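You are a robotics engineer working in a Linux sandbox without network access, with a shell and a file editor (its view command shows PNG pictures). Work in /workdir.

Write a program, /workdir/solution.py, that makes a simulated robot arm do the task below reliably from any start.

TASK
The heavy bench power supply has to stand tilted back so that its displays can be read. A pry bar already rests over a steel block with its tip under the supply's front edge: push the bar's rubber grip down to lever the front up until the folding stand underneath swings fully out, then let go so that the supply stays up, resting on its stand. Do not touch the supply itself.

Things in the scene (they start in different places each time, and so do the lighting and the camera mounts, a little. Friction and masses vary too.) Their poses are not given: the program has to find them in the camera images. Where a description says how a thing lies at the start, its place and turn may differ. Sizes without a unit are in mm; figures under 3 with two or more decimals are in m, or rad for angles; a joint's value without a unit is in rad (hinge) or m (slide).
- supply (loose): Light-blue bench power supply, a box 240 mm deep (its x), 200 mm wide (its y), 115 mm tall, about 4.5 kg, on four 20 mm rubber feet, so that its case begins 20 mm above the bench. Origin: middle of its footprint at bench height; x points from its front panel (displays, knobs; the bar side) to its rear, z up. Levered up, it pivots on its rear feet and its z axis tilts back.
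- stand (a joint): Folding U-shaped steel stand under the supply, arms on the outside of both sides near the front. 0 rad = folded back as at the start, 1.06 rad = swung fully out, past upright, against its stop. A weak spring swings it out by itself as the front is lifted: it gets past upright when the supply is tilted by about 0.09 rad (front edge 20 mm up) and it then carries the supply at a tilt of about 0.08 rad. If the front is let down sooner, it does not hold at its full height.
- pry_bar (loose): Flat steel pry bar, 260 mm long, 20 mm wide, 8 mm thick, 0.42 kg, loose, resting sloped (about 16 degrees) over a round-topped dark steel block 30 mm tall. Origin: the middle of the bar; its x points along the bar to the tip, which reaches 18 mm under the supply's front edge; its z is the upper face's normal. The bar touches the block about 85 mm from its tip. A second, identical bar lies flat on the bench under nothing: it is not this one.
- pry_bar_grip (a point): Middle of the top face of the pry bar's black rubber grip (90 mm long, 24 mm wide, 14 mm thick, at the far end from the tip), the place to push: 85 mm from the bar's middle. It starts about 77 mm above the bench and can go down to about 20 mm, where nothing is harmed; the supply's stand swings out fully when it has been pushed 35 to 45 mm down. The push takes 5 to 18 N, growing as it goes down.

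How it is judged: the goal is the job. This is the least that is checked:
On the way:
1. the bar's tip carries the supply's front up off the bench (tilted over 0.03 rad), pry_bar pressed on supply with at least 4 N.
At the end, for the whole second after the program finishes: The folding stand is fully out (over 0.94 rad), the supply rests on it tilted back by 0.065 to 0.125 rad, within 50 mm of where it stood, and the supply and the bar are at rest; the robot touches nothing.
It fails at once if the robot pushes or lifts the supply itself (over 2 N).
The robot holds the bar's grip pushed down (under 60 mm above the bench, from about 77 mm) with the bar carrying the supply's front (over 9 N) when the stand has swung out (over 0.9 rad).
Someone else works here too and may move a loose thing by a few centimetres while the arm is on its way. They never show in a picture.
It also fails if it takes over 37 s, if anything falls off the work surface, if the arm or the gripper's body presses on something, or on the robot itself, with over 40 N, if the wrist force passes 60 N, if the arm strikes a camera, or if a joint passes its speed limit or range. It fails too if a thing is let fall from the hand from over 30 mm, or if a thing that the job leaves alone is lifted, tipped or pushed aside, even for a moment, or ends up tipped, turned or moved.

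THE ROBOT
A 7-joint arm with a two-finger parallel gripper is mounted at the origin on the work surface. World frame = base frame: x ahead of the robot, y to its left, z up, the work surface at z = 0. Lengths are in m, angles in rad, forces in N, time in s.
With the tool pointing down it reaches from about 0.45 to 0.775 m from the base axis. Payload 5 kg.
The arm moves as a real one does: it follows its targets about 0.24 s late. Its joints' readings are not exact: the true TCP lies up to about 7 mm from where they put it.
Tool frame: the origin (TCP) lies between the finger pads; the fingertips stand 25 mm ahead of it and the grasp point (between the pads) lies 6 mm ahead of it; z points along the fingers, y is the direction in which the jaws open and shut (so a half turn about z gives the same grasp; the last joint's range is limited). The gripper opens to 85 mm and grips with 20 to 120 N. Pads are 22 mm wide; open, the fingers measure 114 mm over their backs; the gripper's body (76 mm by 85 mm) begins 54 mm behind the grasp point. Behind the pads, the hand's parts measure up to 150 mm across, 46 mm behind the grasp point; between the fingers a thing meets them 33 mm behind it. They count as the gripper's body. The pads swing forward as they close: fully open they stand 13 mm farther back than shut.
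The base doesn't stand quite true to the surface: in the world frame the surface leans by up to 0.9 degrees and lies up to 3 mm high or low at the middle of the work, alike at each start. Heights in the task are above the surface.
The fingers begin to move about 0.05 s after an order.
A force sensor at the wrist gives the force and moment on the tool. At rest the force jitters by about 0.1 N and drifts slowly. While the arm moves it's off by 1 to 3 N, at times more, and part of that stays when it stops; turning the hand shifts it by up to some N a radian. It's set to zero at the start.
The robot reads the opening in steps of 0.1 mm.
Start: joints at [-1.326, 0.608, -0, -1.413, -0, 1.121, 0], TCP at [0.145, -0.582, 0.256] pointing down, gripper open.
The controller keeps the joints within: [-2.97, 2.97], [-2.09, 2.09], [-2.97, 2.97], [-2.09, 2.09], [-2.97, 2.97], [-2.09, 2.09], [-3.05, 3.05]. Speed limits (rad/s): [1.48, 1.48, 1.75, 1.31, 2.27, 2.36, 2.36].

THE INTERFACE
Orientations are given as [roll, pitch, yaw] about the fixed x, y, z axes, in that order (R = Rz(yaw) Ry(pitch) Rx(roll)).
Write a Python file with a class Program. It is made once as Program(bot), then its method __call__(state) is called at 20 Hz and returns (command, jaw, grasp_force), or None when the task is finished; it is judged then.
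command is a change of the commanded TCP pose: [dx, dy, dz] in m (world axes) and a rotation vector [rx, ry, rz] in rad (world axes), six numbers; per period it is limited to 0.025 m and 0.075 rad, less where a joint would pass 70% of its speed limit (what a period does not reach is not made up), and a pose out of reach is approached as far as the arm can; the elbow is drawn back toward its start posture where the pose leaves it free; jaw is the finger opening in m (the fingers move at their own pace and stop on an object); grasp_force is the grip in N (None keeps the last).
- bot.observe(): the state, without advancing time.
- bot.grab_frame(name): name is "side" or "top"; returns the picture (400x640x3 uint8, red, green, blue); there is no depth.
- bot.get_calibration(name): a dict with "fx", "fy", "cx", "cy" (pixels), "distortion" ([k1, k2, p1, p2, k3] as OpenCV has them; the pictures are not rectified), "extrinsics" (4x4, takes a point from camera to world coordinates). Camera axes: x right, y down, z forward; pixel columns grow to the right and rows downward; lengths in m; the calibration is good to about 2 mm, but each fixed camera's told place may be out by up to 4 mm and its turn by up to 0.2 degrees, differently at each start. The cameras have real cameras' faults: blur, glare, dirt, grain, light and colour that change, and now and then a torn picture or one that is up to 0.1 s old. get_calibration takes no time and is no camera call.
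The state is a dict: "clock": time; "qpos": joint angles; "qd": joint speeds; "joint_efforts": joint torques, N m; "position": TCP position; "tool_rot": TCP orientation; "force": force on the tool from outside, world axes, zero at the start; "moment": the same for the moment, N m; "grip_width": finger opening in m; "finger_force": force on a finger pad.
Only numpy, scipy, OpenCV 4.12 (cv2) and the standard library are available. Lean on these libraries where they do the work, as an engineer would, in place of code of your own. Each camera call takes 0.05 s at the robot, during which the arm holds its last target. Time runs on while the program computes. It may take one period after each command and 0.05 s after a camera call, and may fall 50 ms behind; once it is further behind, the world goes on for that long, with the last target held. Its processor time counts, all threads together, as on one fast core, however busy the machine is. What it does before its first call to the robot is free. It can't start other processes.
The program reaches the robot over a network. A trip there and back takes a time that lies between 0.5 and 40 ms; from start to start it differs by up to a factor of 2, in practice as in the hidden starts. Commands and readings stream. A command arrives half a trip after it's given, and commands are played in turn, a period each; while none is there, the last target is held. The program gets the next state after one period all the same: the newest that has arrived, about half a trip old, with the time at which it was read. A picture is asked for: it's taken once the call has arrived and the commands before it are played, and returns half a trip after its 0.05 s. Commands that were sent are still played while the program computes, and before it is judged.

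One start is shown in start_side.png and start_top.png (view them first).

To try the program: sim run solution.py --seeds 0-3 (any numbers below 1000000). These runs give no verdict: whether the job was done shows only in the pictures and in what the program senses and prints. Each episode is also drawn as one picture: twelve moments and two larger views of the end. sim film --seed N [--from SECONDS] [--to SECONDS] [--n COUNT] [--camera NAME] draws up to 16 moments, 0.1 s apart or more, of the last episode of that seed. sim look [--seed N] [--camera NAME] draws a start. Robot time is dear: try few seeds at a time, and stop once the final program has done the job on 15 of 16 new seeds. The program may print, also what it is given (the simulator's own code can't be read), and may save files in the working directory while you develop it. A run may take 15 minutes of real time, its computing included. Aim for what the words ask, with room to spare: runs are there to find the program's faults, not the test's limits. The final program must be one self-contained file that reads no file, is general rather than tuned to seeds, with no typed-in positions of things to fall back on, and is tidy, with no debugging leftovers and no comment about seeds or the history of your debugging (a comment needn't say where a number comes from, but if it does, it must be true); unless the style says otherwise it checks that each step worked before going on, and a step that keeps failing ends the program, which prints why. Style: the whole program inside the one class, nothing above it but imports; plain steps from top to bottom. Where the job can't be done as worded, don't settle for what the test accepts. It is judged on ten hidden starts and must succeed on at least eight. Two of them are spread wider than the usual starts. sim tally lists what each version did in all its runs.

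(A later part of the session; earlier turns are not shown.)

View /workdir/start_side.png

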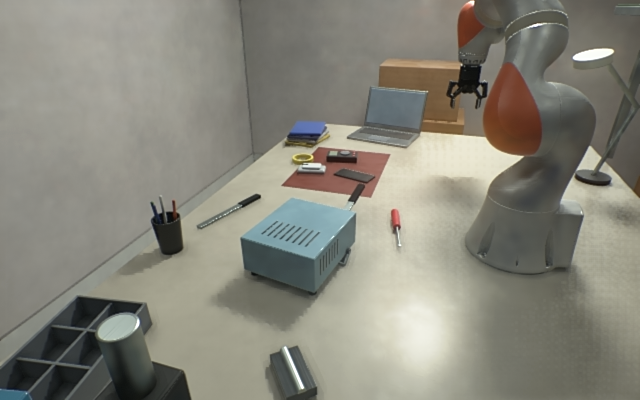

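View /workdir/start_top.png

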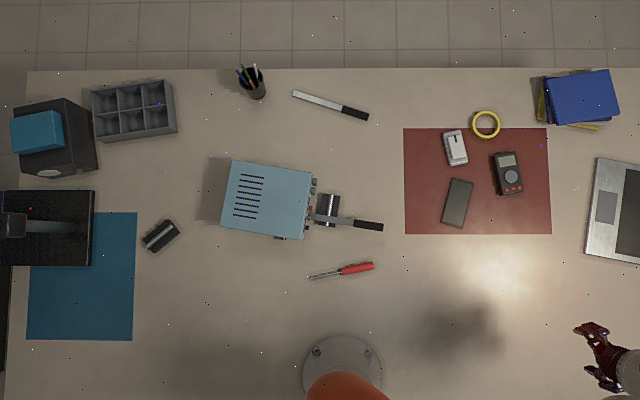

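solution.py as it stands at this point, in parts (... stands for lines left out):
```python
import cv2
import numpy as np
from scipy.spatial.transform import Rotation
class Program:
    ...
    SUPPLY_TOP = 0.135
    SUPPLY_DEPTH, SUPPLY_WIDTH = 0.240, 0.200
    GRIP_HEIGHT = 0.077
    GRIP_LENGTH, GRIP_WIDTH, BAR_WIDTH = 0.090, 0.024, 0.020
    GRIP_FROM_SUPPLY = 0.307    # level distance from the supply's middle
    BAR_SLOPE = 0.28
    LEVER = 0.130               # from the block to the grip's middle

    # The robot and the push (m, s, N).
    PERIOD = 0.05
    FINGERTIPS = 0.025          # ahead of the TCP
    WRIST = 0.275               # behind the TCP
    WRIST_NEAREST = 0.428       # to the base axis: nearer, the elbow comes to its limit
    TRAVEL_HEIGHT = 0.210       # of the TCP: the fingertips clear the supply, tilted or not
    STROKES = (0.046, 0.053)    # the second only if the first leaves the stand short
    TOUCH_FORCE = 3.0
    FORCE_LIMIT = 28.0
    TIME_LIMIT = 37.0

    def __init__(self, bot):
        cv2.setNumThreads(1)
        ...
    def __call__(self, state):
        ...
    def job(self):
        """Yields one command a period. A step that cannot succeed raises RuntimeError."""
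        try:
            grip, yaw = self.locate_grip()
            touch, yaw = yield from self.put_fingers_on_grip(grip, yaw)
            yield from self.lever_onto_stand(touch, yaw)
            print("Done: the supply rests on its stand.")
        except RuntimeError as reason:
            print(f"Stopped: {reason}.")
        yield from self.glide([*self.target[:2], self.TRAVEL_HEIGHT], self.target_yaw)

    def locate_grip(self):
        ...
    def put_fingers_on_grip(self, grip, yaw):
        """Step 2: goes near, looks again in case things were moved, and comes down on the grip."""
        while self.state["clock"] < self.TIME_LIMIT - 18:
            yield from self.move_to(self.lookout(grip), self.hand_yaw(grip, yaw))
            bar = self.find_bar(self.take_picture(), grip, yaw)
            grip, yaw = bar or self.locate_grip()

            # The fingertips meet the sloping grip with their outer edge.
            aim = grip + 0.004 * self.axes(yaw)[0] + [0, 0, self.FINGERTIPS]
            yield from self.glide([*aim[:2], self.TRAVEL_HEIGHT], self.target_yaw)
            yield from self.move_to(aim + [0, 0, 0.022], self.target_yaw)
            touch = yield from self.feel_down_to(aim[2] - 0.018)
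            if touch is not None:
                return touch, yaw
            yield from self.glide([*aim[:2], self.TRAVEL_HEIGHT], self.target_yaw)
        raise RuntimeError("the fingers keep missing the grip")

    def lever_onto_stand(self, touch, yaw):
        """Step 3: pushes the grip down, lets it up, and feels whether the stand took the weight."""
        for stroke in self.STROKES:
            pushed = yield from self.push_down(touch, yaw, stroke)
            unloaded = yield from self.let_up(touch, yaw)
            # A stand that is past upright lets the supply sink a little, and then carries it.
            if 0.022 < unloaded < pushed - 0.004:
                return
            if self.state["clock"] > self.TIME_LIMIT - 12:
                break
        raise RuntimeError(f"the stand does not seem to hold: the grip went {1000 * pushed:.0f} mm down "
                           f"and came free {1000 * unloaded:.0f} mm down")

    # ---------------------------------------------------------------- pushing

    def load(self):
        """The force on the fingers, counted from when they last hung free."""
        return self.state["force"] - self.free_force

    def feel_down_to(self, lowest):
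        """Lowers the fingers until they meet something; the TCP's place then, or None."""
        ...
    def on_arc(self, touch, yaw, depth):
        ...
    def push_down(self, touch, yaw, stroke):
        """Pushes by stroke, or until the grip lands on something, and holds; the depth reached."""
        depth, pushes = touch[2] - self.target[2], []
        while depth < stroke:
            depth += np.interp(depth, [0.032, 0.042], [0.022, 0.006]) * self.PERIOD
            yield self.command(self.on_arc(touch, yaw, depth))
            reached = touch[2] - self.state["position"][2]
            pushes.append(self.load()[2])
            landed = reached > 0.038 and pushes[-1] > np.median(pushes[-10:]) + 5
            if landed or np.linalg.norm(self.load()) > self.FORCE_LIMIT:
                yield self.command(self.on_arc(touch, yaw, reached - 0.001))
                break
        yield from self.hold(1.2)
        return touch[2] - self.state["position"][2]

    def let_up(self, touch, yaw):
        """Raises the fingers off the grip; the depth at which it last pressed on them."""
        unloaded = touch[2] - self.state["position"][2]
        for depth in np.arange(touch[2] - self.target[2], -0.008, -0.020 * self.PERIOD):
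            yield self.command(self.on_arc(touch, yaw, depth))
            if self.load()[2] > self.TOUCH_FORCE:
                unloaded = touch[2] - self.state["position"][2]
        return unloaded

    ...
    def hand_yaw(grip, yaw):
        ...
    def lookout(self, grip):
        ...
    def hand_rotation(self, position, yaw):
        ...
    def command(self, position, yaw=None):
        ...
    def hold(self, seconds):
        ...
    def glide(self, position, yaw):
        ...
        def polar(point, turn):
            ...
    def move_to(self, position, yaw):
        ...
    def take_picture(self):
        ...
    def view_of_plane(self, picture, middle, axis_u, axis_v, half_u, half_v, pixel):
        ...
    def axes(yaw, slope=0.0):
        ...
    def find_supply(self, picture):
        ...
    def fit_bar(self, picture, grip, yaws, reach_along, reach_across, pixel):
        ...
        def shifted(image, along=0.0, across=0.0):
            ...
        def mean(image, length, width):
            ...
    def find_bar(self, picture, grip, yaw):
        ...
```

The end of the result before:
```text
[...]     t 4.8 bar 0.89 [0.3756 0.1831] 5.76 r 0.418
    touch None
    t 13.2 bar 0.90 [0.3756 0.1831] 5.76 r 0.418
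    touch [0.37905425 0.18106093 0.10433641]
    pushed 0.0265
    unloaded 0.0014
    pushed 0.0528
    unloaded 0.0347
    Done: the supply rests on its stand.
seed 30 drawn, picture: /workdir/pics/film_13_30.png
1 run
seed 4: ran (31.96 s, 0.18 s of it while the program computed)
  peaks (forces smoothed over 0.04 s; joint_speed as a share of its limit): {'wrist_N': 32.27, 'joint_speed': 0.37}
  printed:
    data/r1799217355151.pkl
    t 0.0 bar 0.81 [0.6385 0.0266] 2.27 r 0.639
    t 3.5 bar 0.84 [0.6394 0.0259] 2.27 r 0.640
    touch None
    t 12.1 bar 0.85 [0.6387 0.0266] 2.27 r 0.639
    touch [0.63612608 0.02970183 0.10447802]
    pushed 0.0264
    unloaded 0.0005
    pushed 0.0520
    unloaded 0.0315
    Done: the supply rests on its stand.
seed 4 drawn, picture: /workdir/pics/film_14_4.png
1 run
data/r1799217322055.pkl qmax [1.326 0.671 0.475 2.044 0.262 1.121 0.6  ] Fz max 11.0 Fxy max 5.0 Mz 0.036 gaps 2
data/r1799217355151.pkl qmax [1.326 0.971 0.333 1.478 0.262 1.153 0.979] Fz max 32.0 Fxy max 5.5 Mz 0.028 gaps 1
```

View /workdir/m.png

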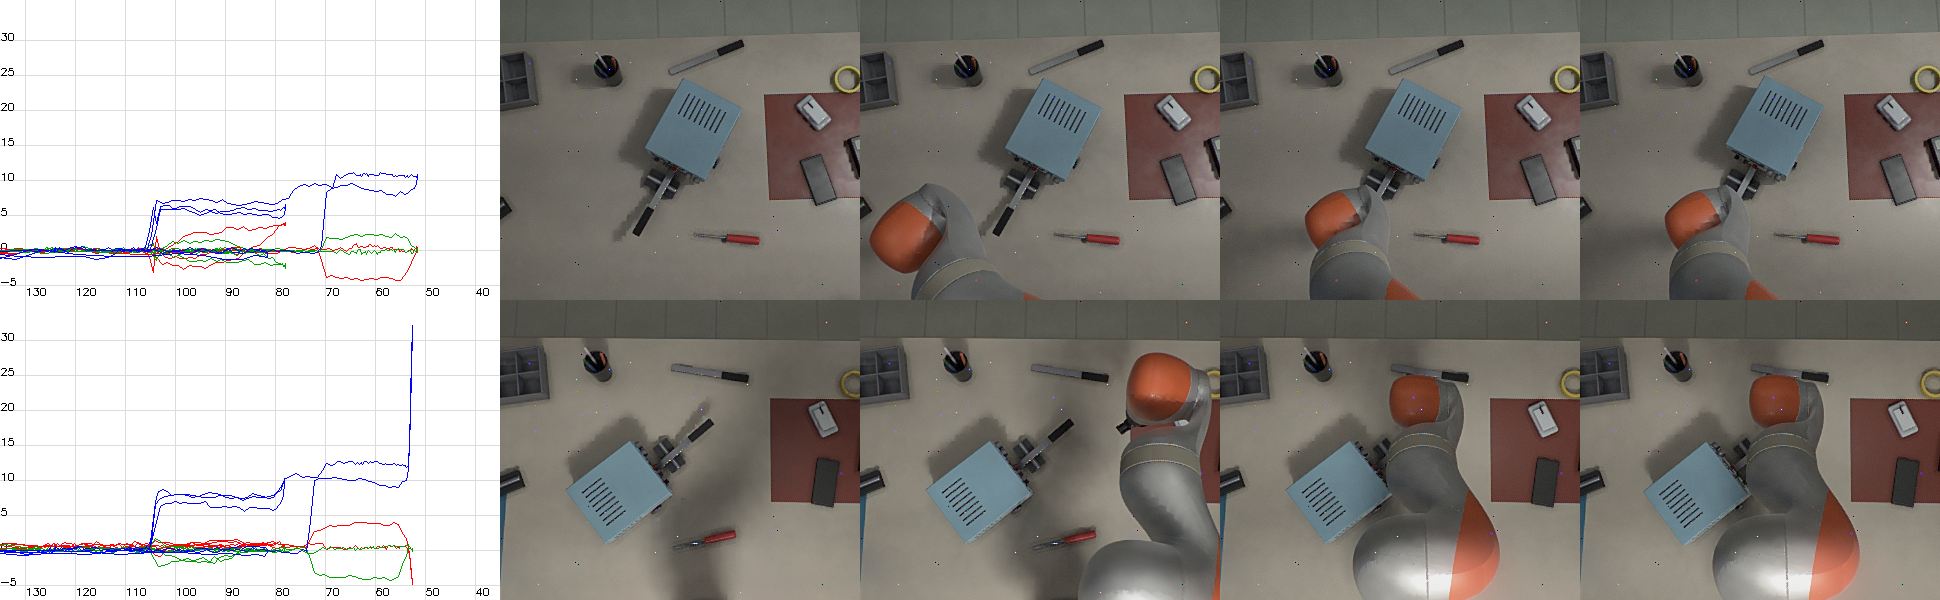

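```bash
cd /workdir; python3 - <<'E'
s=open('solution.py').read()
a=s.index("        depth, pushes = touch[2]"); b=s.index("    def let_up")
s=s[:a]+'''        depth, pushes, held = touch[2] - self.target[2], [], 0.0
        while held < 1.3:
            speed = np.interp(depth, [0.032, 0.042], [0.022, 0.006])
            depth = min(depth + speed * self.PERIOD, stroke)
            yield self.command(self.on_arc(touch, yaw, depth))
            if depth == stroke:
                held += self.PERIOD
            reached = touch[2] - self.state["position"][2]
            pushes.append(self.load()[2])
            landed = reached > 0.038 and pushes[-1] > np.median(pushes[-10:]) + 5
            if landed or np.linalg.norm(self.load()) > self.FORCE_LIMIT:
                stroke = min(stroke, reached - 0.0005)
        return reached

'''+s[b:]
s=s.replace("(0.046, 0.053)","(0.046, 0.051)")
s=s.replace('''            print("Done: the supply rests on its stand.")\n''','')
s=s.replace('''            # A stand that is past upright''','''            felt = f"the grip went {1000 * pushed:.0f} mm down and came free {1000 * unloaded:.0f} mm down"
            # A stand that is past upright''')
s=s.replace('''pushed - 0.004:
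                return''','''pushed - 0.004:
                print(f"Done, the supply rests on its stand: {felt}.")
                return''')
a=s.index('        raise RuntimeError(f"the stand does not'); b=s.index("\n    # ---------------------------------------------------------------- pushing")
s=s[:a]+'        raise RuntimeError(f"the stand does not seem to hold: {felt}")\n'+s[b:]
s=s.replace('''            bar = self.find_bar(self.take_picture(), grip, yaw)
            grip, yaw = bar or self.locate_grip()
''','''            expected = grip
            grip, yaw = self.find_bar(self.take_picture(), grip, yaw) or self.locate_grip()
            moved = np.linalg.norm(grip - expected)
            if moved > 0.005:
                print(f"The grip has moved by {1000 * moved:.0f} mm; following it.")
''')
open('solution.py','w').write(s)
E
cat solution.py; sim run solution.py --seeds 1000-1007
```

```text
import cv2
import numpy as np
from scipy.spatial.transform import Rotation


class Program:
    """Levers the supply onto its stand by pushing the pry bar's grip down with shut fingers."""

    # The things (m, rad).
    SUPPLY_TOP = 0.135
    SUPPLY_DEPTH, SUPPLY_WIDTH = 0.240, 0.200
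    GRIP_HEIGHT = 0.077
    GRIP_LENGTH, GRIP_WIDTH, BAR_WIDTH = 0.090, 0.024, 0.020
    GRIP_FROM_SUPPLY = 0.307    # level distance from the supply's middle
    BAR_SLOPE = 0.28
    LEVER = 0.130               # from the block to the grip's middle

    # The robot and the push (m, s, N).
    PERIOD = 0.05
    FINGERTIPS = 0.025          # ahead of the TCP
    WRIST = 0.275               # behind the TCP
    WRIST_NEAREST = 0.428       # to the base axis: nearer, the elbow comes to its limit
    TRAVEL_HEIGHT = 0.210       # of the TCP: the fingertips clear the supply, tilted or not
    STROKES = (0.046, 0.051)    # the second only if the first leaves the stand short
    TOUCH_FORCE = 3.0
    FORCE_LIMIT = 28.0
    TIME_LIMIT = 37.0

    def __init__(self, bot):
        cv2.setNumThreads(1)
        self.bot = bot
        self.camera = bot.get_calibration("top")
        self.state = bot.observe()
        self.target = np.array(self.state["position"], float)
        self.target_yaw = self.state["tool_rot"][2]
        self.free_force = np.zeros(3)
        self.steps = self.job()

    def __call__(self, state):
        self.state = state
        return next(self.steps, None)

    # ---------------------------------------------------------------- the job

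    def job(self):
        """Yields one command a period. A step that cannot succeed raises RuntimeError."""
        try:
            grip, yaw = self.locate_grip()
            touch, yaw = yield from self.put_fingers_on_grip(grip, yaw)
            yield from self.lever_onto_stand(touch, yaw)
        except RuntimeError as reason:
            print(f"Stopped: {reason}.")
        yield from self.glide([*self.target[:2], self.TRAVEL_HEIGHT], self.target_yaw)

    def locate_grip(self):
        """Step 1: finds the supply, then the bar in front of it."""
        for _ in range(4):
            picture = self.take_picture()
            supply = self.find_supply(picture)
            if supply is None:
                continue
            middle, yaw = supply
            guess = middle - self.GRIP_FROM_SUPPLY * self.axes(yaw)[0]
            bar = self.find_bar(picture, np.array([*guess[:2], self.GRIP_HEIGHT]), yaw)
            if bar is not None:
                return bar
        raise RuntimeError("the top camera shows no supply with a bar under its front")

    def put_fingers_on_grip(self, grip, yaw):
        """Step 2: goes near, looks again in case things were moved, and comes down on the grip."""
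        while self.state["clock"] < self.TIME_LIMIT - 18:
            yield from self.move_to(self.lookout(grip), self.hand_yaw(grip, yaw))
            expected = grip
            grip, yaw = self.find_bar(self.take_picture(), grip, yaw) or self.locate_grip()
            moved = np.linalg.norm(grip - expected)
            if moved > 0.005:
                print(f"The grip has moved by {1000 * moved:.0f} mm; following it.")

            # The fingertips meet the sloping grip with their outer edge.
            aim = grip + 0.004 * self.axes(yaw)[0] + [0, 0, self.FINGERTIPS]
            yield from self.glide([*aim[:2], self.TRAVEL_HEIGHT], self.target_yaw)
            yield from self.move_to(aim + [0, 0, 0.022], self.target_yaw)
            touch = yield from self.feel_down_to(aim[2] - 0.018)
            if touch is not None:
                return touch, yaw
            yield from self.glide([*aim[:2], self.TRAVEL_HEIGHT], self.target_yaw)
        raise RuntimeError("the fingers keep missing the grip")

    def lever_onto_stand(self, touch, yaw):
        """Step 3: pushes the grip down, lets it up, and feels whether the stand took the weight."""
        for stroke in self.STROKES:
            pushed = yield from self.push_down(touch, yaw, stroke)
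            unloaded = yield from self.let_up(touch, yaw)
            felt = f"the grip went {1000 * pushed:.0f} mm down and came free {1000 * unloaded:.0f} mm down"
            # A stand that is past upright lets the supply sink a little, and then carries it.
            if 0.022 < unloaded < pushed - 0.004:
                print(f"Done, the supply rests on its stand: {felt}.")
                return
            if self.state["clock"] > self.TIME_LIMIT - 12:
                break
        raise RuntimeError(f"the stand does not seem to hold: {felt}")

    # ---------------------------------------------------------------- pushing

    def load(self):
        """The force on the fingers, counted from when they last hung free."""
        return self.state["force"] - self.free_force

    def feel_down_to(self, lowest):
        """Lowers the fingers until they meet something; the TCP's place then, or None."""
        forces = []
        for _ in range(5):
            yield self.command(self.target)
            forces.append(self.state["force"])
        self.free_force = np.mean(forces, axis=0)
        while self.state["position"][2] > lowest and self.target[2] > lowest - 0.01:
            yield self.command(self.target - [0, 0, 0.015 * self.PERIOD])
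            if self.load()[2] > self.TOUCH_FORCE:
                return np.array([*self.target[:2], self.state["position"][2]])
        return None

    def on_arc(self, touch, yaw, depth):
        """Where the touched point is once the bar's turn about the block has lowered it by depth."""
        height = self.LEVER * np.sin(self.BAR_SLOPE) + 0.010   # above the block's top
        outward = (height ** 2 - (height - max(depth, 0)) ** 2) / (2 * self.LEVER)
        return touch - outward * self.axes(yaw)[0] - [0, 0, depth]

    def push_down(self, touch, yaw, stroke):
        """Pushes by stroke, or until the grip lands on something, and holds; the depth reached."""
        depth, pushes, held = touch[2] - self.target[2], [], 0.0
        while held < 1.3:
            speed = np.interp(depth, [0.032, 0.042], [0.022, 0.006])
            depth = min(depth + speed * self.PERIOD, stroke)
            yield self.command(self.on_arc(touch, yaw, depth))
            if depth == stroke:
                held += self.PERIOD
            reached = touch[2] - self.state["position"][2]
            pushes.append(self.load()[2])
            landed = reached > 0.038 and pushes[-1] > np.median(pushes[-10:]) + 5
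            if landed or np.linalg.norm(self.load()) > self.FORCE_LIMIT:
                stroke = min(stroke, reached - 0.0005)
        return reached

    def let_up(self, touch, yaw):
        """Raises the fingers off the grip; the depth at which it last pressed on them."""
        unloaded = touch[2] - self.state["position"][2]
        for depth in np.arange(touch[2] - self.target[2], -0.008, -0.020 * self.PERIOD):
            yield self.command(self.on_arc(touch, yaw, depth))
            if self.load()[2] > self.TOUCH_FORCE:
                unloaded = touch[2] - self.state["position"][2]
        return unloaded

    # ---------------------------------------------------------------- moving

    @staticmethod
    def hand_yaw(grip, yaw):
        """Jaws along the bar, so that the pads' width lies across it; last joint nearest mid-range."""
        bearing = np.arctan2(grip[1], grip[0])
        return bearing + (yaw - bearing) % np.pi - np.pi / 2

    def lookout(self, grip):
        """A place beside the grip where the arm leaves the top camera's view of it free."""
        radius, bearing = np.clip(np.hypot(*grip[:2]), 0.47, 0.74), np.arctan2(grip[1], grip[0])
        camera_left = self.axes(bearing)[1] @ self.camera["extrinsics"][:3, 3]
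        aside = max(0.18 - 0.35 * abs(camera_left), 0.11)
        place = radius * self.axes(bearing - np.copysign(aside / radius, camera_left))[0]
        return np.array([*place[:2], self.TRAVEL_HEIGHT])

    def hand_rotation(self, position, yaw):
        """The hand points down; close to the base it leans a little to keep the wrist far enough out."""
        lean = max(self.WRIST_NEAREST - np.hypot(*position[:2]), 0) / self.WRIST
        left = self.axes(np.arctan2(position[1], position[0]))[1]
        return Rotation.from_rotvec(lean * left) * Rotation.from_euler("xyz", [np.pi, 0, yaw])

    def command(self, position, yaw=None):
        """The order that takes the commanded pose to position and yaw, with the fingers shut."""
        yaw = self.target_yaw if yaw is None else yaw
        turn = self.hand_rotation(position, yaw) * self.hand_rotation(self.target, self.target_yaw).inv()
        change = np.concatenate([position - self.target, turn.as_rotvec()])
        self.target, self.target_yaw = position, yaw
        return change, 0.0, 60.0

    def hold(self, seconds):
        """Keeps the commanded pose."""
        for _ in range(round(seconds / self.PERIOD)):
            yield self.command(self.target)

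    def glide(self, position, yaw):
        """Leads the commanded pose smoothly to position and yaw, swinging about the base."""
        def polar(point, turn):
            return np.array([np.hypot(*point[:2]), np.arctan2(point[1], point[0]), point[2], turn])

        start = polar(self.target, self.target_yaw)
        way = polar(position, yaw) - start
        duration = 0.5 + np.max(abs(way) / [0.2, 0.6, 0.2, 1.0])
        for share in np.linspace(0, 1, round(duration / self.PERIOD) + 1)[1:]:
            radius, bearing, height, turn = start + way * (1 - np.cos(np.pi * share)) / 2
            yield self.command(np.array([radius * np.cos(bearing), radius * np.sin(bearing), height]), turn)

    def move_to(self, position, yaw):
        """Glides to a pose, lets the arm settle and checks that it got there."""
        for _ in range(2):
            yield from self.glide(position, yaw)
            yield from self.hold(0.5)
            if np.linalg.norm(self.state["position"] - position) < 0.004:
                return
            self.target = np.array(self.state["position"], float)
        raise RuntimeError(f"the arm cannot reach {np.round(position, 3)}")

    # ---------------------------------------------------------------- seeing

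    def take_picture(self):
        """The median of a few top views, which is rid of grain and torn frames."""
        frames = [self.bot.grab_frame("top") for _ in range(5)]
        return np.median(frames, axis=0).astype(np.float32)

    def view_of_plane(self, picture, middle, axis_u, axis_v, half_u, half_v, pixel):
        """Resamples the picture on a plane in the world: columns along axis_u, rows along axis_v."""
        cols, rows = round(half_u / pixel), round(half_v / pixel)
        pose, cam = self.camera["extrinsics"], self.camera
        corner = middle - pixel * (cols * axis_u + rows * axis_v) - pose[:3, 3]
        to_ray = pose[:3, :3].T @ np.column_stack([pixel * axis_u, pixel * axis_v, corner])
        lens = np.array([[cam["fx"], 0, cam["cx"]], [0, cam["fy"], cam["cy"]], [0, 0, 1]])
        maps = cv2.initUndistortRectifyMap(lens, np.asarray(cam["distortion"]), np.linalg.inv(to_ray),
                                           np.eye(3), (2 * cols + 1, 2 * rows + 1), cv2.CV_32FC1)
        return cv2.remap(picture, *maps, cv2.INTER_LINEAR, borderMode=cv2.BORDER_REPLICATE)

    @staticmethod
    def axes(yaw, slope=0.0):
        """The x and y axes of a thing whose x heads along yaw and dips by slope."""
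        return Rotation.from_euler("xyz", [0, slope, yaw]).as_matrix().T[:2]

    def find_supply(self, picture):
        """The middle of the supply's top and its yaw (front to rear), or None."""
        pixel, middle = 0.005, np.array([0.6, 0.0, self.SUPPLY_TOP])
        view = np.log(self.view_of_plane(cv2.blur(picture, (3, 3)), middle, *self.axes(0), 0.55, 0.75, pixel) + 10)
        blue = (view[..., 1] + view[..., 2]) / 2 - view[..., 0]
        blue = np.clip((blue - np.median(blue)) / 0.2, 0, 1)

        # The case: a blue rectangle of the right size with nothing blue around it.
        y, x = np.mgrid[-42:43, -42:43] * pixel
        fits = []
        for yaw in np.radians(np.arange(0, 180, 3)):
            beyond = np.maximum(abs(x * np.cos(yaw) + y * np.sin(yaw)) - self.SUPPLY_DEPTH / 2,
                                abs(y * np.cos(yaw) - x * np.sin(yaw)) - self.SUPPLY_WIDTH / 2)
            case = np.clip(0.5 - beyond / pixel, 0, 1)
            rim = np.clip(0.5 - (beyond - 0.03) / pixel, 0, 1) - case
            _, score, _, place = cv2.minMaxLoc(cv2.filter2D(blue, -1, case / case.sum() - rim / rim.sum()))
            fits.append((score, yaw, place))
        score, yaw, place = max(fits)
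        middle[:2] += (np.array(place) - np.array(blue.shape[::-1]) // 2) * pixel

        # The vents: dark slots along the rear half of the top.
        vents = []
        for turn in np.arange(4) * np.pi / 2:
            along, across = self.axes(yaw + turn)
            patch = self.view_of_plane(picture, middle + 0.05 * along, along, across, 0.025, 0.065, 0.002)
            vents.append((np.median(abs(np.diff(patch.mean(axis=(1, 2))))), yaw + turn))
        return (middle, max(vents)[1]) if score > 0.3 else None

    def fit_bar(self, picture, grip, yaws, reach_along, reach_across, pixel):
        """The best match of the bar's outline near a guess: score, grip's middle and yaw."""
        def shifted(image, along=0.0, across=0.0):
            return np.roll(image, (-round(across / pixel), -round(along / pixel)), axis=(0, 1))

        def mean(image, length, width):
            return cv2.blur(image, (int(length / pixel) | 1, int(width / pixel) | 1))

        light = np.log(picture.max(axis=2) + 10)
        length, width = self.GRIP_LENGTH, self.GRIP_WIDTH
        cols, rows = round(reach_along / pixel), round(reach_across / pixel)
        # Of two equally good matches the nearer one wins, which keeps the spare bar out.
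        remoteness = 30 * ((np.mgrid[-rows:rows + 1, -cols:cols + 1] * pixel) ** 2).sum(axis=0)
        fits = []
        for yaw in yaws:
            view = self.view_of_plane(light, grip, *self.axes(yaw, self.BAR_SLOPE),
                                      reach_along + 0.12, reach_across + 0.035, pixel)
            view = cv2.GaussianBlur(view, (0, 0), 0.0015 / pixel)
            rise_across = np.tanh((shifted(view, across=0.004) - shifted(view, across=-0.004)) / 0.4)
            rise_along = np.tanh((shifted(view, along=0.004) - shifted(view, along=-0.004)) / 0.4)
            side, end = mean(rise_across, length, 0), mean(rise_along, 0, 0.7 * width)
            steel, body = abs(mean(rise_across, 0.05, 0)), mean(view, 0.9 * length, 0.5 * width)
            sides = np.minimum(shifted(side, across=width / 2), -shifted(side, across=-width / 2))
            ends = shifted(end, along=length / 2) - shifted(end, along=-length / 2)
            shaft = sum(shifted(steel, length / 2 + 0.03, s * self.BAR_WIDTH / 2) for s in (-1, 1))
            dark = np.tanh(np.minimum(shifted(body, across=width), shifted(body, across=-width)) - body)
            match = (2 * sides + ends + 0.5 * shaft + dark) / 6
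            row, col = np.array(match.shape) // 2
            match = match[row - rows:row + rows + 1, col - cols:col + cols + 1]
            _, score, _, place = cv2.minMaxLoc(match - remoteness)
            fits.append((score, yaw, place))
        score, yaw, place = max(fits)
        seen = grip + pixel * (np.array(place) - [cols, rows]) @ self.axes(yaw, self.BAR_SLOPE)
        eye = self.camera["extrinsics"][:3, 3]
        return score, eye + (seen - eye) * (self.GRIP_HEIGHT - eye[2]) / (seen[2] - eye[2]), yaw

    def find_bar(self, picture, grip, yaw):
        """The grip's middle and the bar's yaw (grip to tip) near a guess of both, or None."""
        _, grip, yaw = self.fit_bar(picture, grip, yaw + np.radians(np.arange(-21, 22, 3)), 0.06, 0.08, 0.002)
        score, grip, yaw = self.fit_bar(picture, grip, yaw + np.radians(np.arange(-3, 4)), 0.006, 0.006, 0.001)
        return (grip, yaw) if score > 0.25 else None
seed 1000: ran (16.94 s, 0.2 s of it while the program computed)
  peaks (forces smoothed over 0.04 s; joint_speed as a share of its limit): {'wrist_N': 13.59, 'joint_speed': 0.35}
  printed:
    Done, the supply rests on its stand: the grip went 46 mm down and came free 33 mm down.
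seed 1001: ran (16.37 s, 0.19 s of it while the program computed)
  peaks (forces smoothed over 0.04 s; joint_speed as a share of its limit): {'wrist_N': 13.07, 'joint_speed': 0.38}
  printed:
    Done, the supply rests on its stand: the grip went 46 mm down and came free 34 mm down.
seed 1002: ran (16.78 s, 0.2 s of it while the program computed)
  peaks (forces smoothed over 0.04 s; joint_speed as a share of its limit): {'wrist_N': 12.16, 'joint_speed': 0.4}
  printed:
    Done, the supply rests on its stand: the grip went 46 mm down and came free 34 mm down.
seed 1003: ran (16.62 s, 0.21 s of it while the program computed)
  peaks (forces smoothed over 0.04 s; joint_speed as a share of its limit): {'wrist_N': 11.22, 'joint_speed': 0.34}
  printed:
    Done, the supply rests on its stand: the grip went 46 mm down and came free 33 mm down.
seed 1004: ran (16.6 s, 0.2 s of it while the program computed)
  peaks (forces smoothed over 0.04 s; joint_speed as a share of its limit): {'wrist_N': 12.55, 'joint_speed': 0.27}
  printed:
    Done, the supply rests on its stand: the grip went 46 mm down and came free 34 mm down.
seed 1005: ran (18.92 s, 0.2 s of it while the program computed)
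  peaks (forces smoothed over 0.04 s; joint_speed as a share of its limit): {'wrist_N': 14.6, 'joint_speed': 0.49}
  printed:
    Done, the supply rests on its stand: the grip went 46 mm down and came free 34 mm down.
seed 1006: ran (16.53 s, 0.19 s of it while the program computed)
  peaks (forces smoothed over 0.04 s; joint_speed as a share of its limit): {'wrist_N': 12.02, 'joint_speed': 0.36}
  printed:
    Done, the supply rests on its stand: the grip went 46 mm down and came free 34 mm down.
seed 1007: ran (18.46 s, 0.18 s of it while the program computed)
  peaks (forces smoothed over 0.04 s; joint_speed as a share of its limit): {'wrist_N': 10.99, 'joint_speed': 0.45}
  printed:
    Done, the supply rests on its stand: the grip went 46 mm down and came free 35 mm down.
seed 1000 drawn, picture: /workdir/pics/film_22_1000.png
seed 1001 drawn, picture: /workdir/pics/film_22_1001.png
seed 1002 drawn, picture: /workdir/pics/film_22_1002.png
seed 1003 drawn, picture: /workdir/pics/film_22_1003.png
seed 1004 drawn, picture: /workdir/pics/film_22_1004.png
seed 1005 drawn, picture: /workdir/pics/film_22_1005.png
seed 1006 drawn, picture: /workdir/pics/film_22_1006.png
seed 1007 drawn, picture: /workdir/pics/film_22_1007.png
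8 run
```

```bash
cd /workdir; sim run solution.py --seeds 1008-1015 | grep -v drawn; python3 -c "
import cv2,numpy as np,glob
im=[cv2.imread(glob.glob(f'pics/film_*_{s}.png')[0]) for s in range(1000,1016)]
t=[cv2.resize(i[790:1060,720:1080],None,fx=1.35,fy=1.35,interpolation=cv2.INTER_CUBIC) for i in im]
cv2.imwrite('m.png',np.vstack([np.hstack(t[i:i+4]) for i in range(0,16,4)]))"; sim tally
```

View /workdir/m.png

```text
seed 1008: ran (19.25 s, 0.23 s of it while the program computed)
  peaks (forces smoothed over 0.04 s; joint_speed as a share of its limit): {'wrist_N': 10.69, 'joint_speed': 0.49}
  printed:
    Done, the supply rests on its stand: the grip went 45 mm down and came free 33 mm down.
seed 1009: ran (18.42 s, 0.22 s of it while the program computed)
  peaks (forces smoothed over 0.04 s; joint_speed as a share of its limit): {'wrist_N': 13.3, 'joint_speed': 0.48}
  printed:
    Done, the supply rests on its stand: the grip went 46 mm down and came free 34 mm down.
seed 1010: ran (18.27 s, 0.21 s of it while the program computed)
  peaks (forces smoothed over 0.04 s; joint_speed as a share of its limit): {'wrist_N': 14.08, 'joint_speed': 0.47}
  printed:
    Done, the supply rests on its stand: the grip went 46 mm down and came free 35 mm down.
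seed 1011: ran (16.86 s, 0.21 s of it while the program computed)
  peaks (forces smoothed over 0.04 s; joint_speed as a share of its limit): {'wrist_N': 10.07, 'joint_speed': 0.29}
  printed:
    Done, the supply rests on its stand: the grip went 46 mm down and came free 33 mm down.
seed 1012: ran (18.94 s, 0.22 s of it while the program computed)
  peaks (forces smoothed over 0.04 s; joint_speed as a share of its limit): {'wrist_N': 12.13, 'joint_speed': 0.47}
  printed:
    Done, the supply rests on its stand: the grip went 46 mm down and came free 33 mm down.
seed 1013: ran (17.92 s, 0.19 s of it while the program computed)
  peaks (forces smoothed over 0.04 s; joint_speed as a share of its limit): {'wrist_N': 13.7, 'joint_speed': 0.5}
  printed:
    Done, the supply rests on its stand: the grip went 45 mm down and came free 34 mm down.
seed 1014: ran (18.12 s, 0.18 s of it while the program computed)
  peaks (forces smoothed over 0.04 s; joint_speed as a share of its limit): {'wrist_N': 13.76, 'joint_speed': 0.49}
  printed:
    Done, the supply rests on its stand: the grip went 46 mm down and came free 35 mm down.
seed 1015: ran (19.07 s, 0.19 s of it while the program computed)
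  peaks (forces smoothed over 0.04 s; joint_speed as a share of its limit): {'wrist_N': 14.81, 'joint_speed': 0.47}
  printed:
    Done, the supply rests on its stand: the grip went 45 mm down and came free 31 mm down.
8 run
version 1, cap.py: 2 runs, on seeds 0-1; peak wrist force 0 N, highest fall 0 mm, largest shift of a thing to be left alone 0 mm
version 2, dev.py: 4 runs, on seeds 0-3; peak wrist force 34 N, highest fall 0 mm, largest shift of a thing to be left alone 12 mm
version 3, dev.py: 6 runs, on seeds 0,12,30,46,60,72; peak wrist force 18 N, highest fall 0 mm, largest shift of a thing to be left alone 12 mm
version 4, fault.py: 2 runs, on seeds 4,30; peak wrist force 32 N, highest fall 0 mm, largest shift of a thing to be left alone 12 mm
version 5, solution.py as it stands: 16 runs, on seeds 1000-1015; peak wrist force 15 N, highest fall 0 mm, largest shift of a thing to be left alone 12 mm
```

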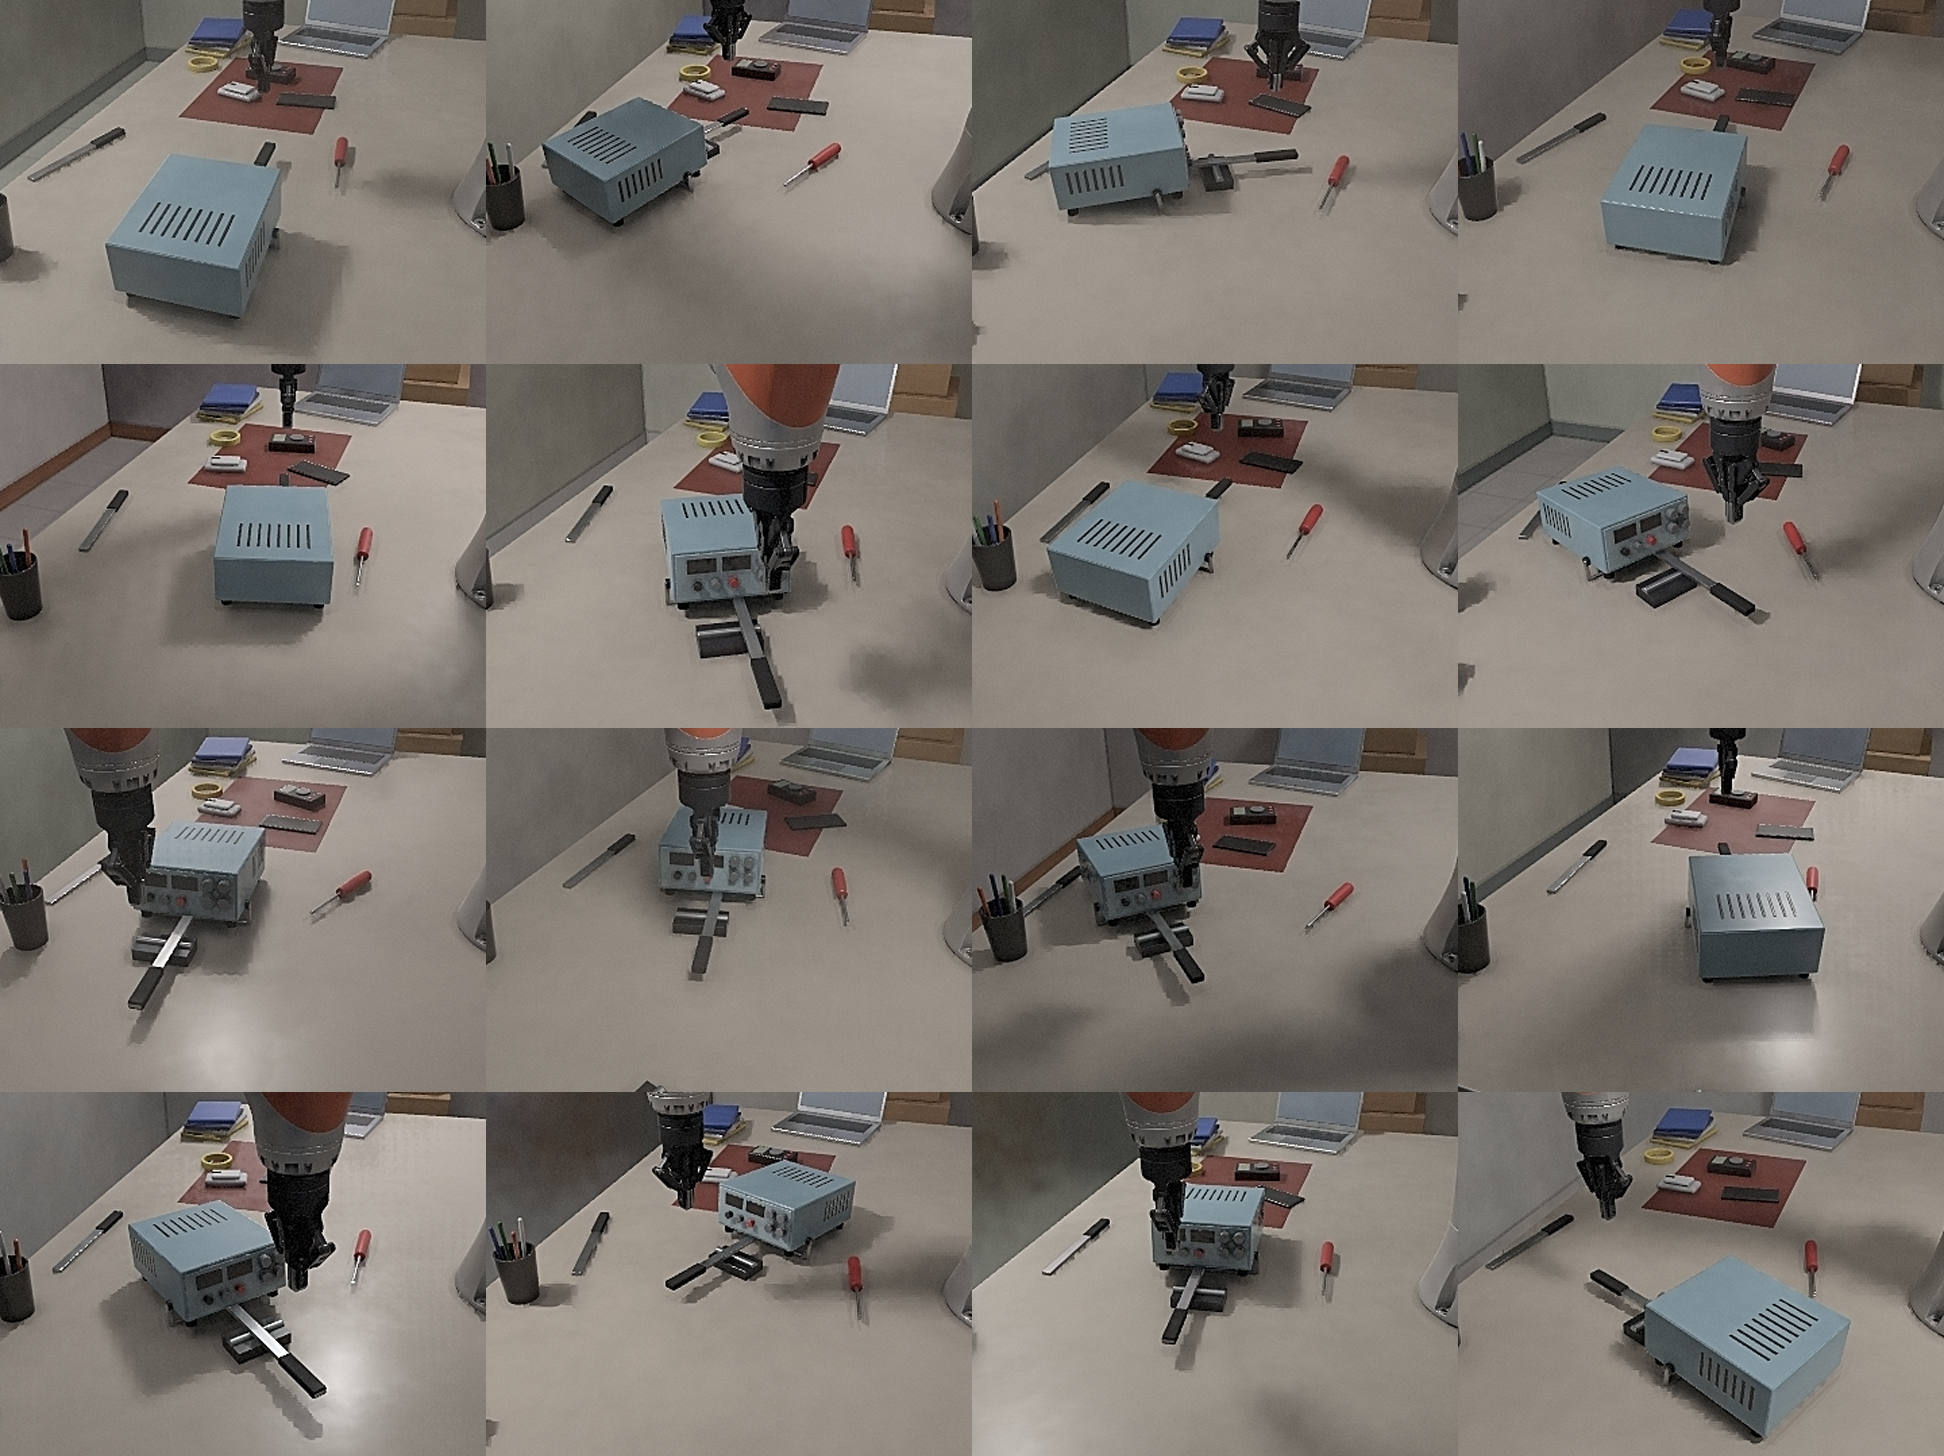

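```bash
cd /workdir; python3 -c "
import cv2,numpy as np,glob,pickle
o=[]
for f in sorted(glob.glob('data/r*.pkl'))[:4]+sorted(glob.glob('data/r*.pkl'))[-2:]:
    P=pickle.load(open(f,'rb'))['pics']
    a,b=[P[k][1].astype('f4').mean(2) for k in (0,-1)]
    a*=130/np.median(a);b*=130/np.median(b)
    o.append(cv2.resize(np.dstack([b,b,a]).clip(0,255).astype('u1'),None,fx=1.5,fy=1.5,interpolation=cv2.INTER_CUBIC))
cv2.imwrite('m.png',np.vstack([np.hstack(o[i:i+2]) for i in (0,2,4)]))
print('bar middle drop, mm:',35*45/130)"
```

View /workdir/m.png

```text
bar middle drop, mm: 12.115384615384615
```

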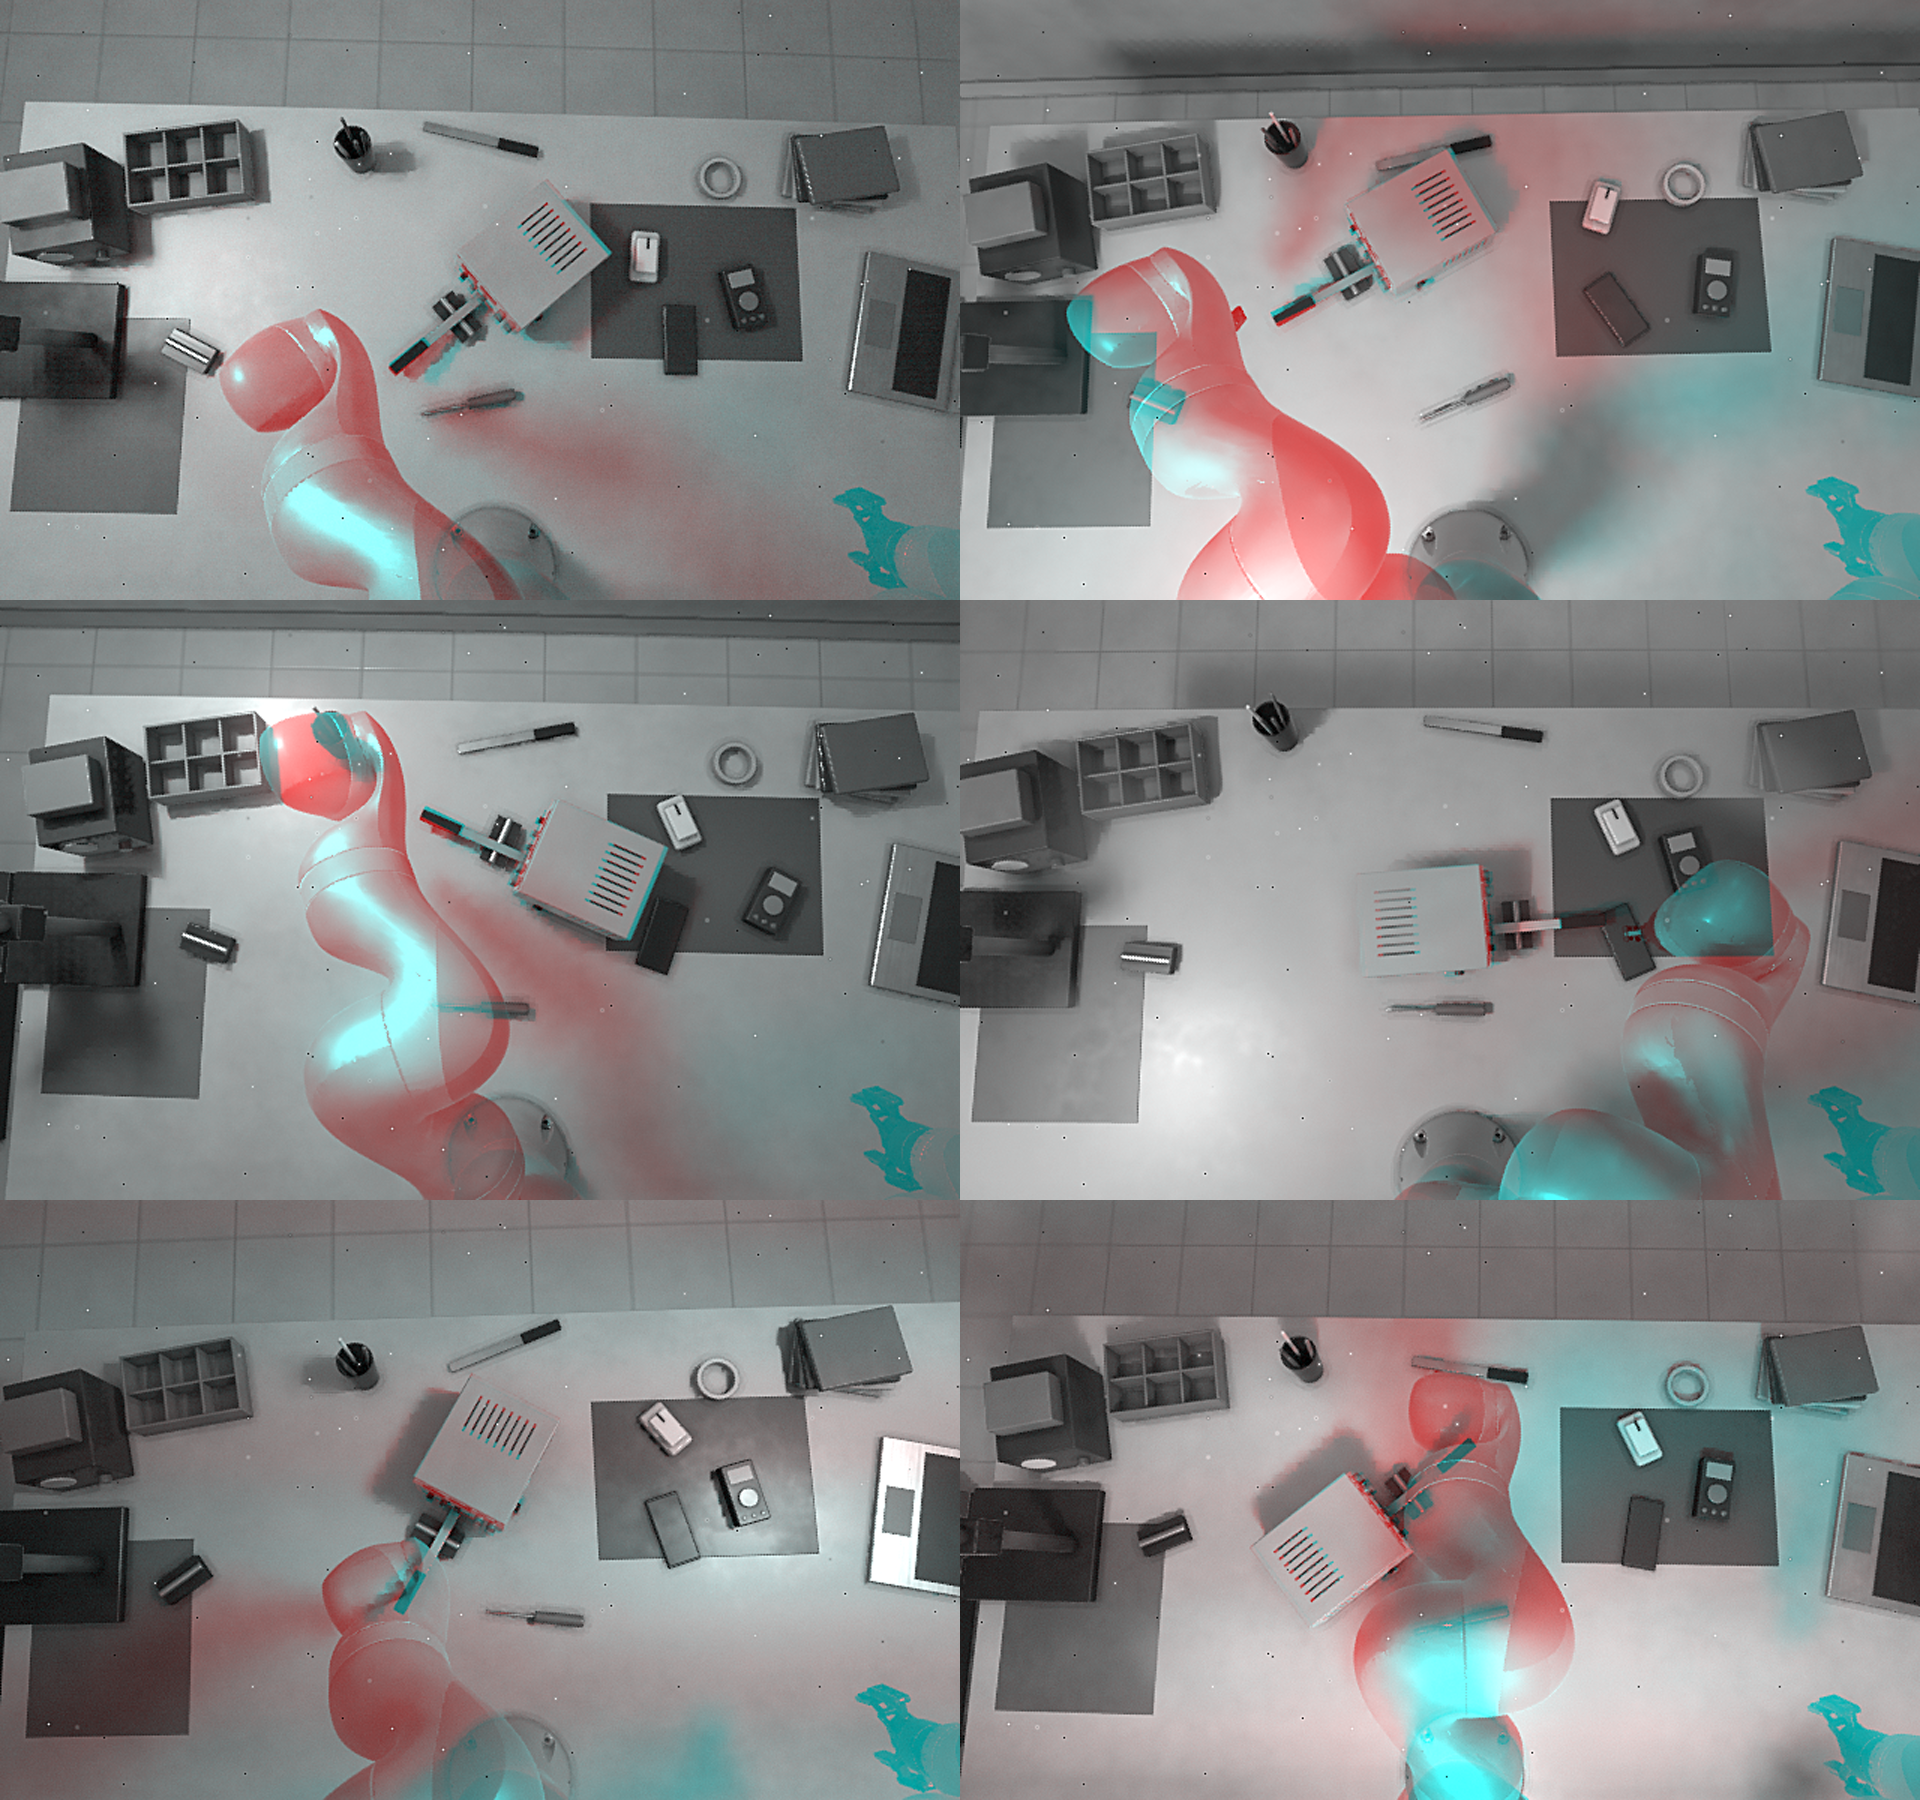

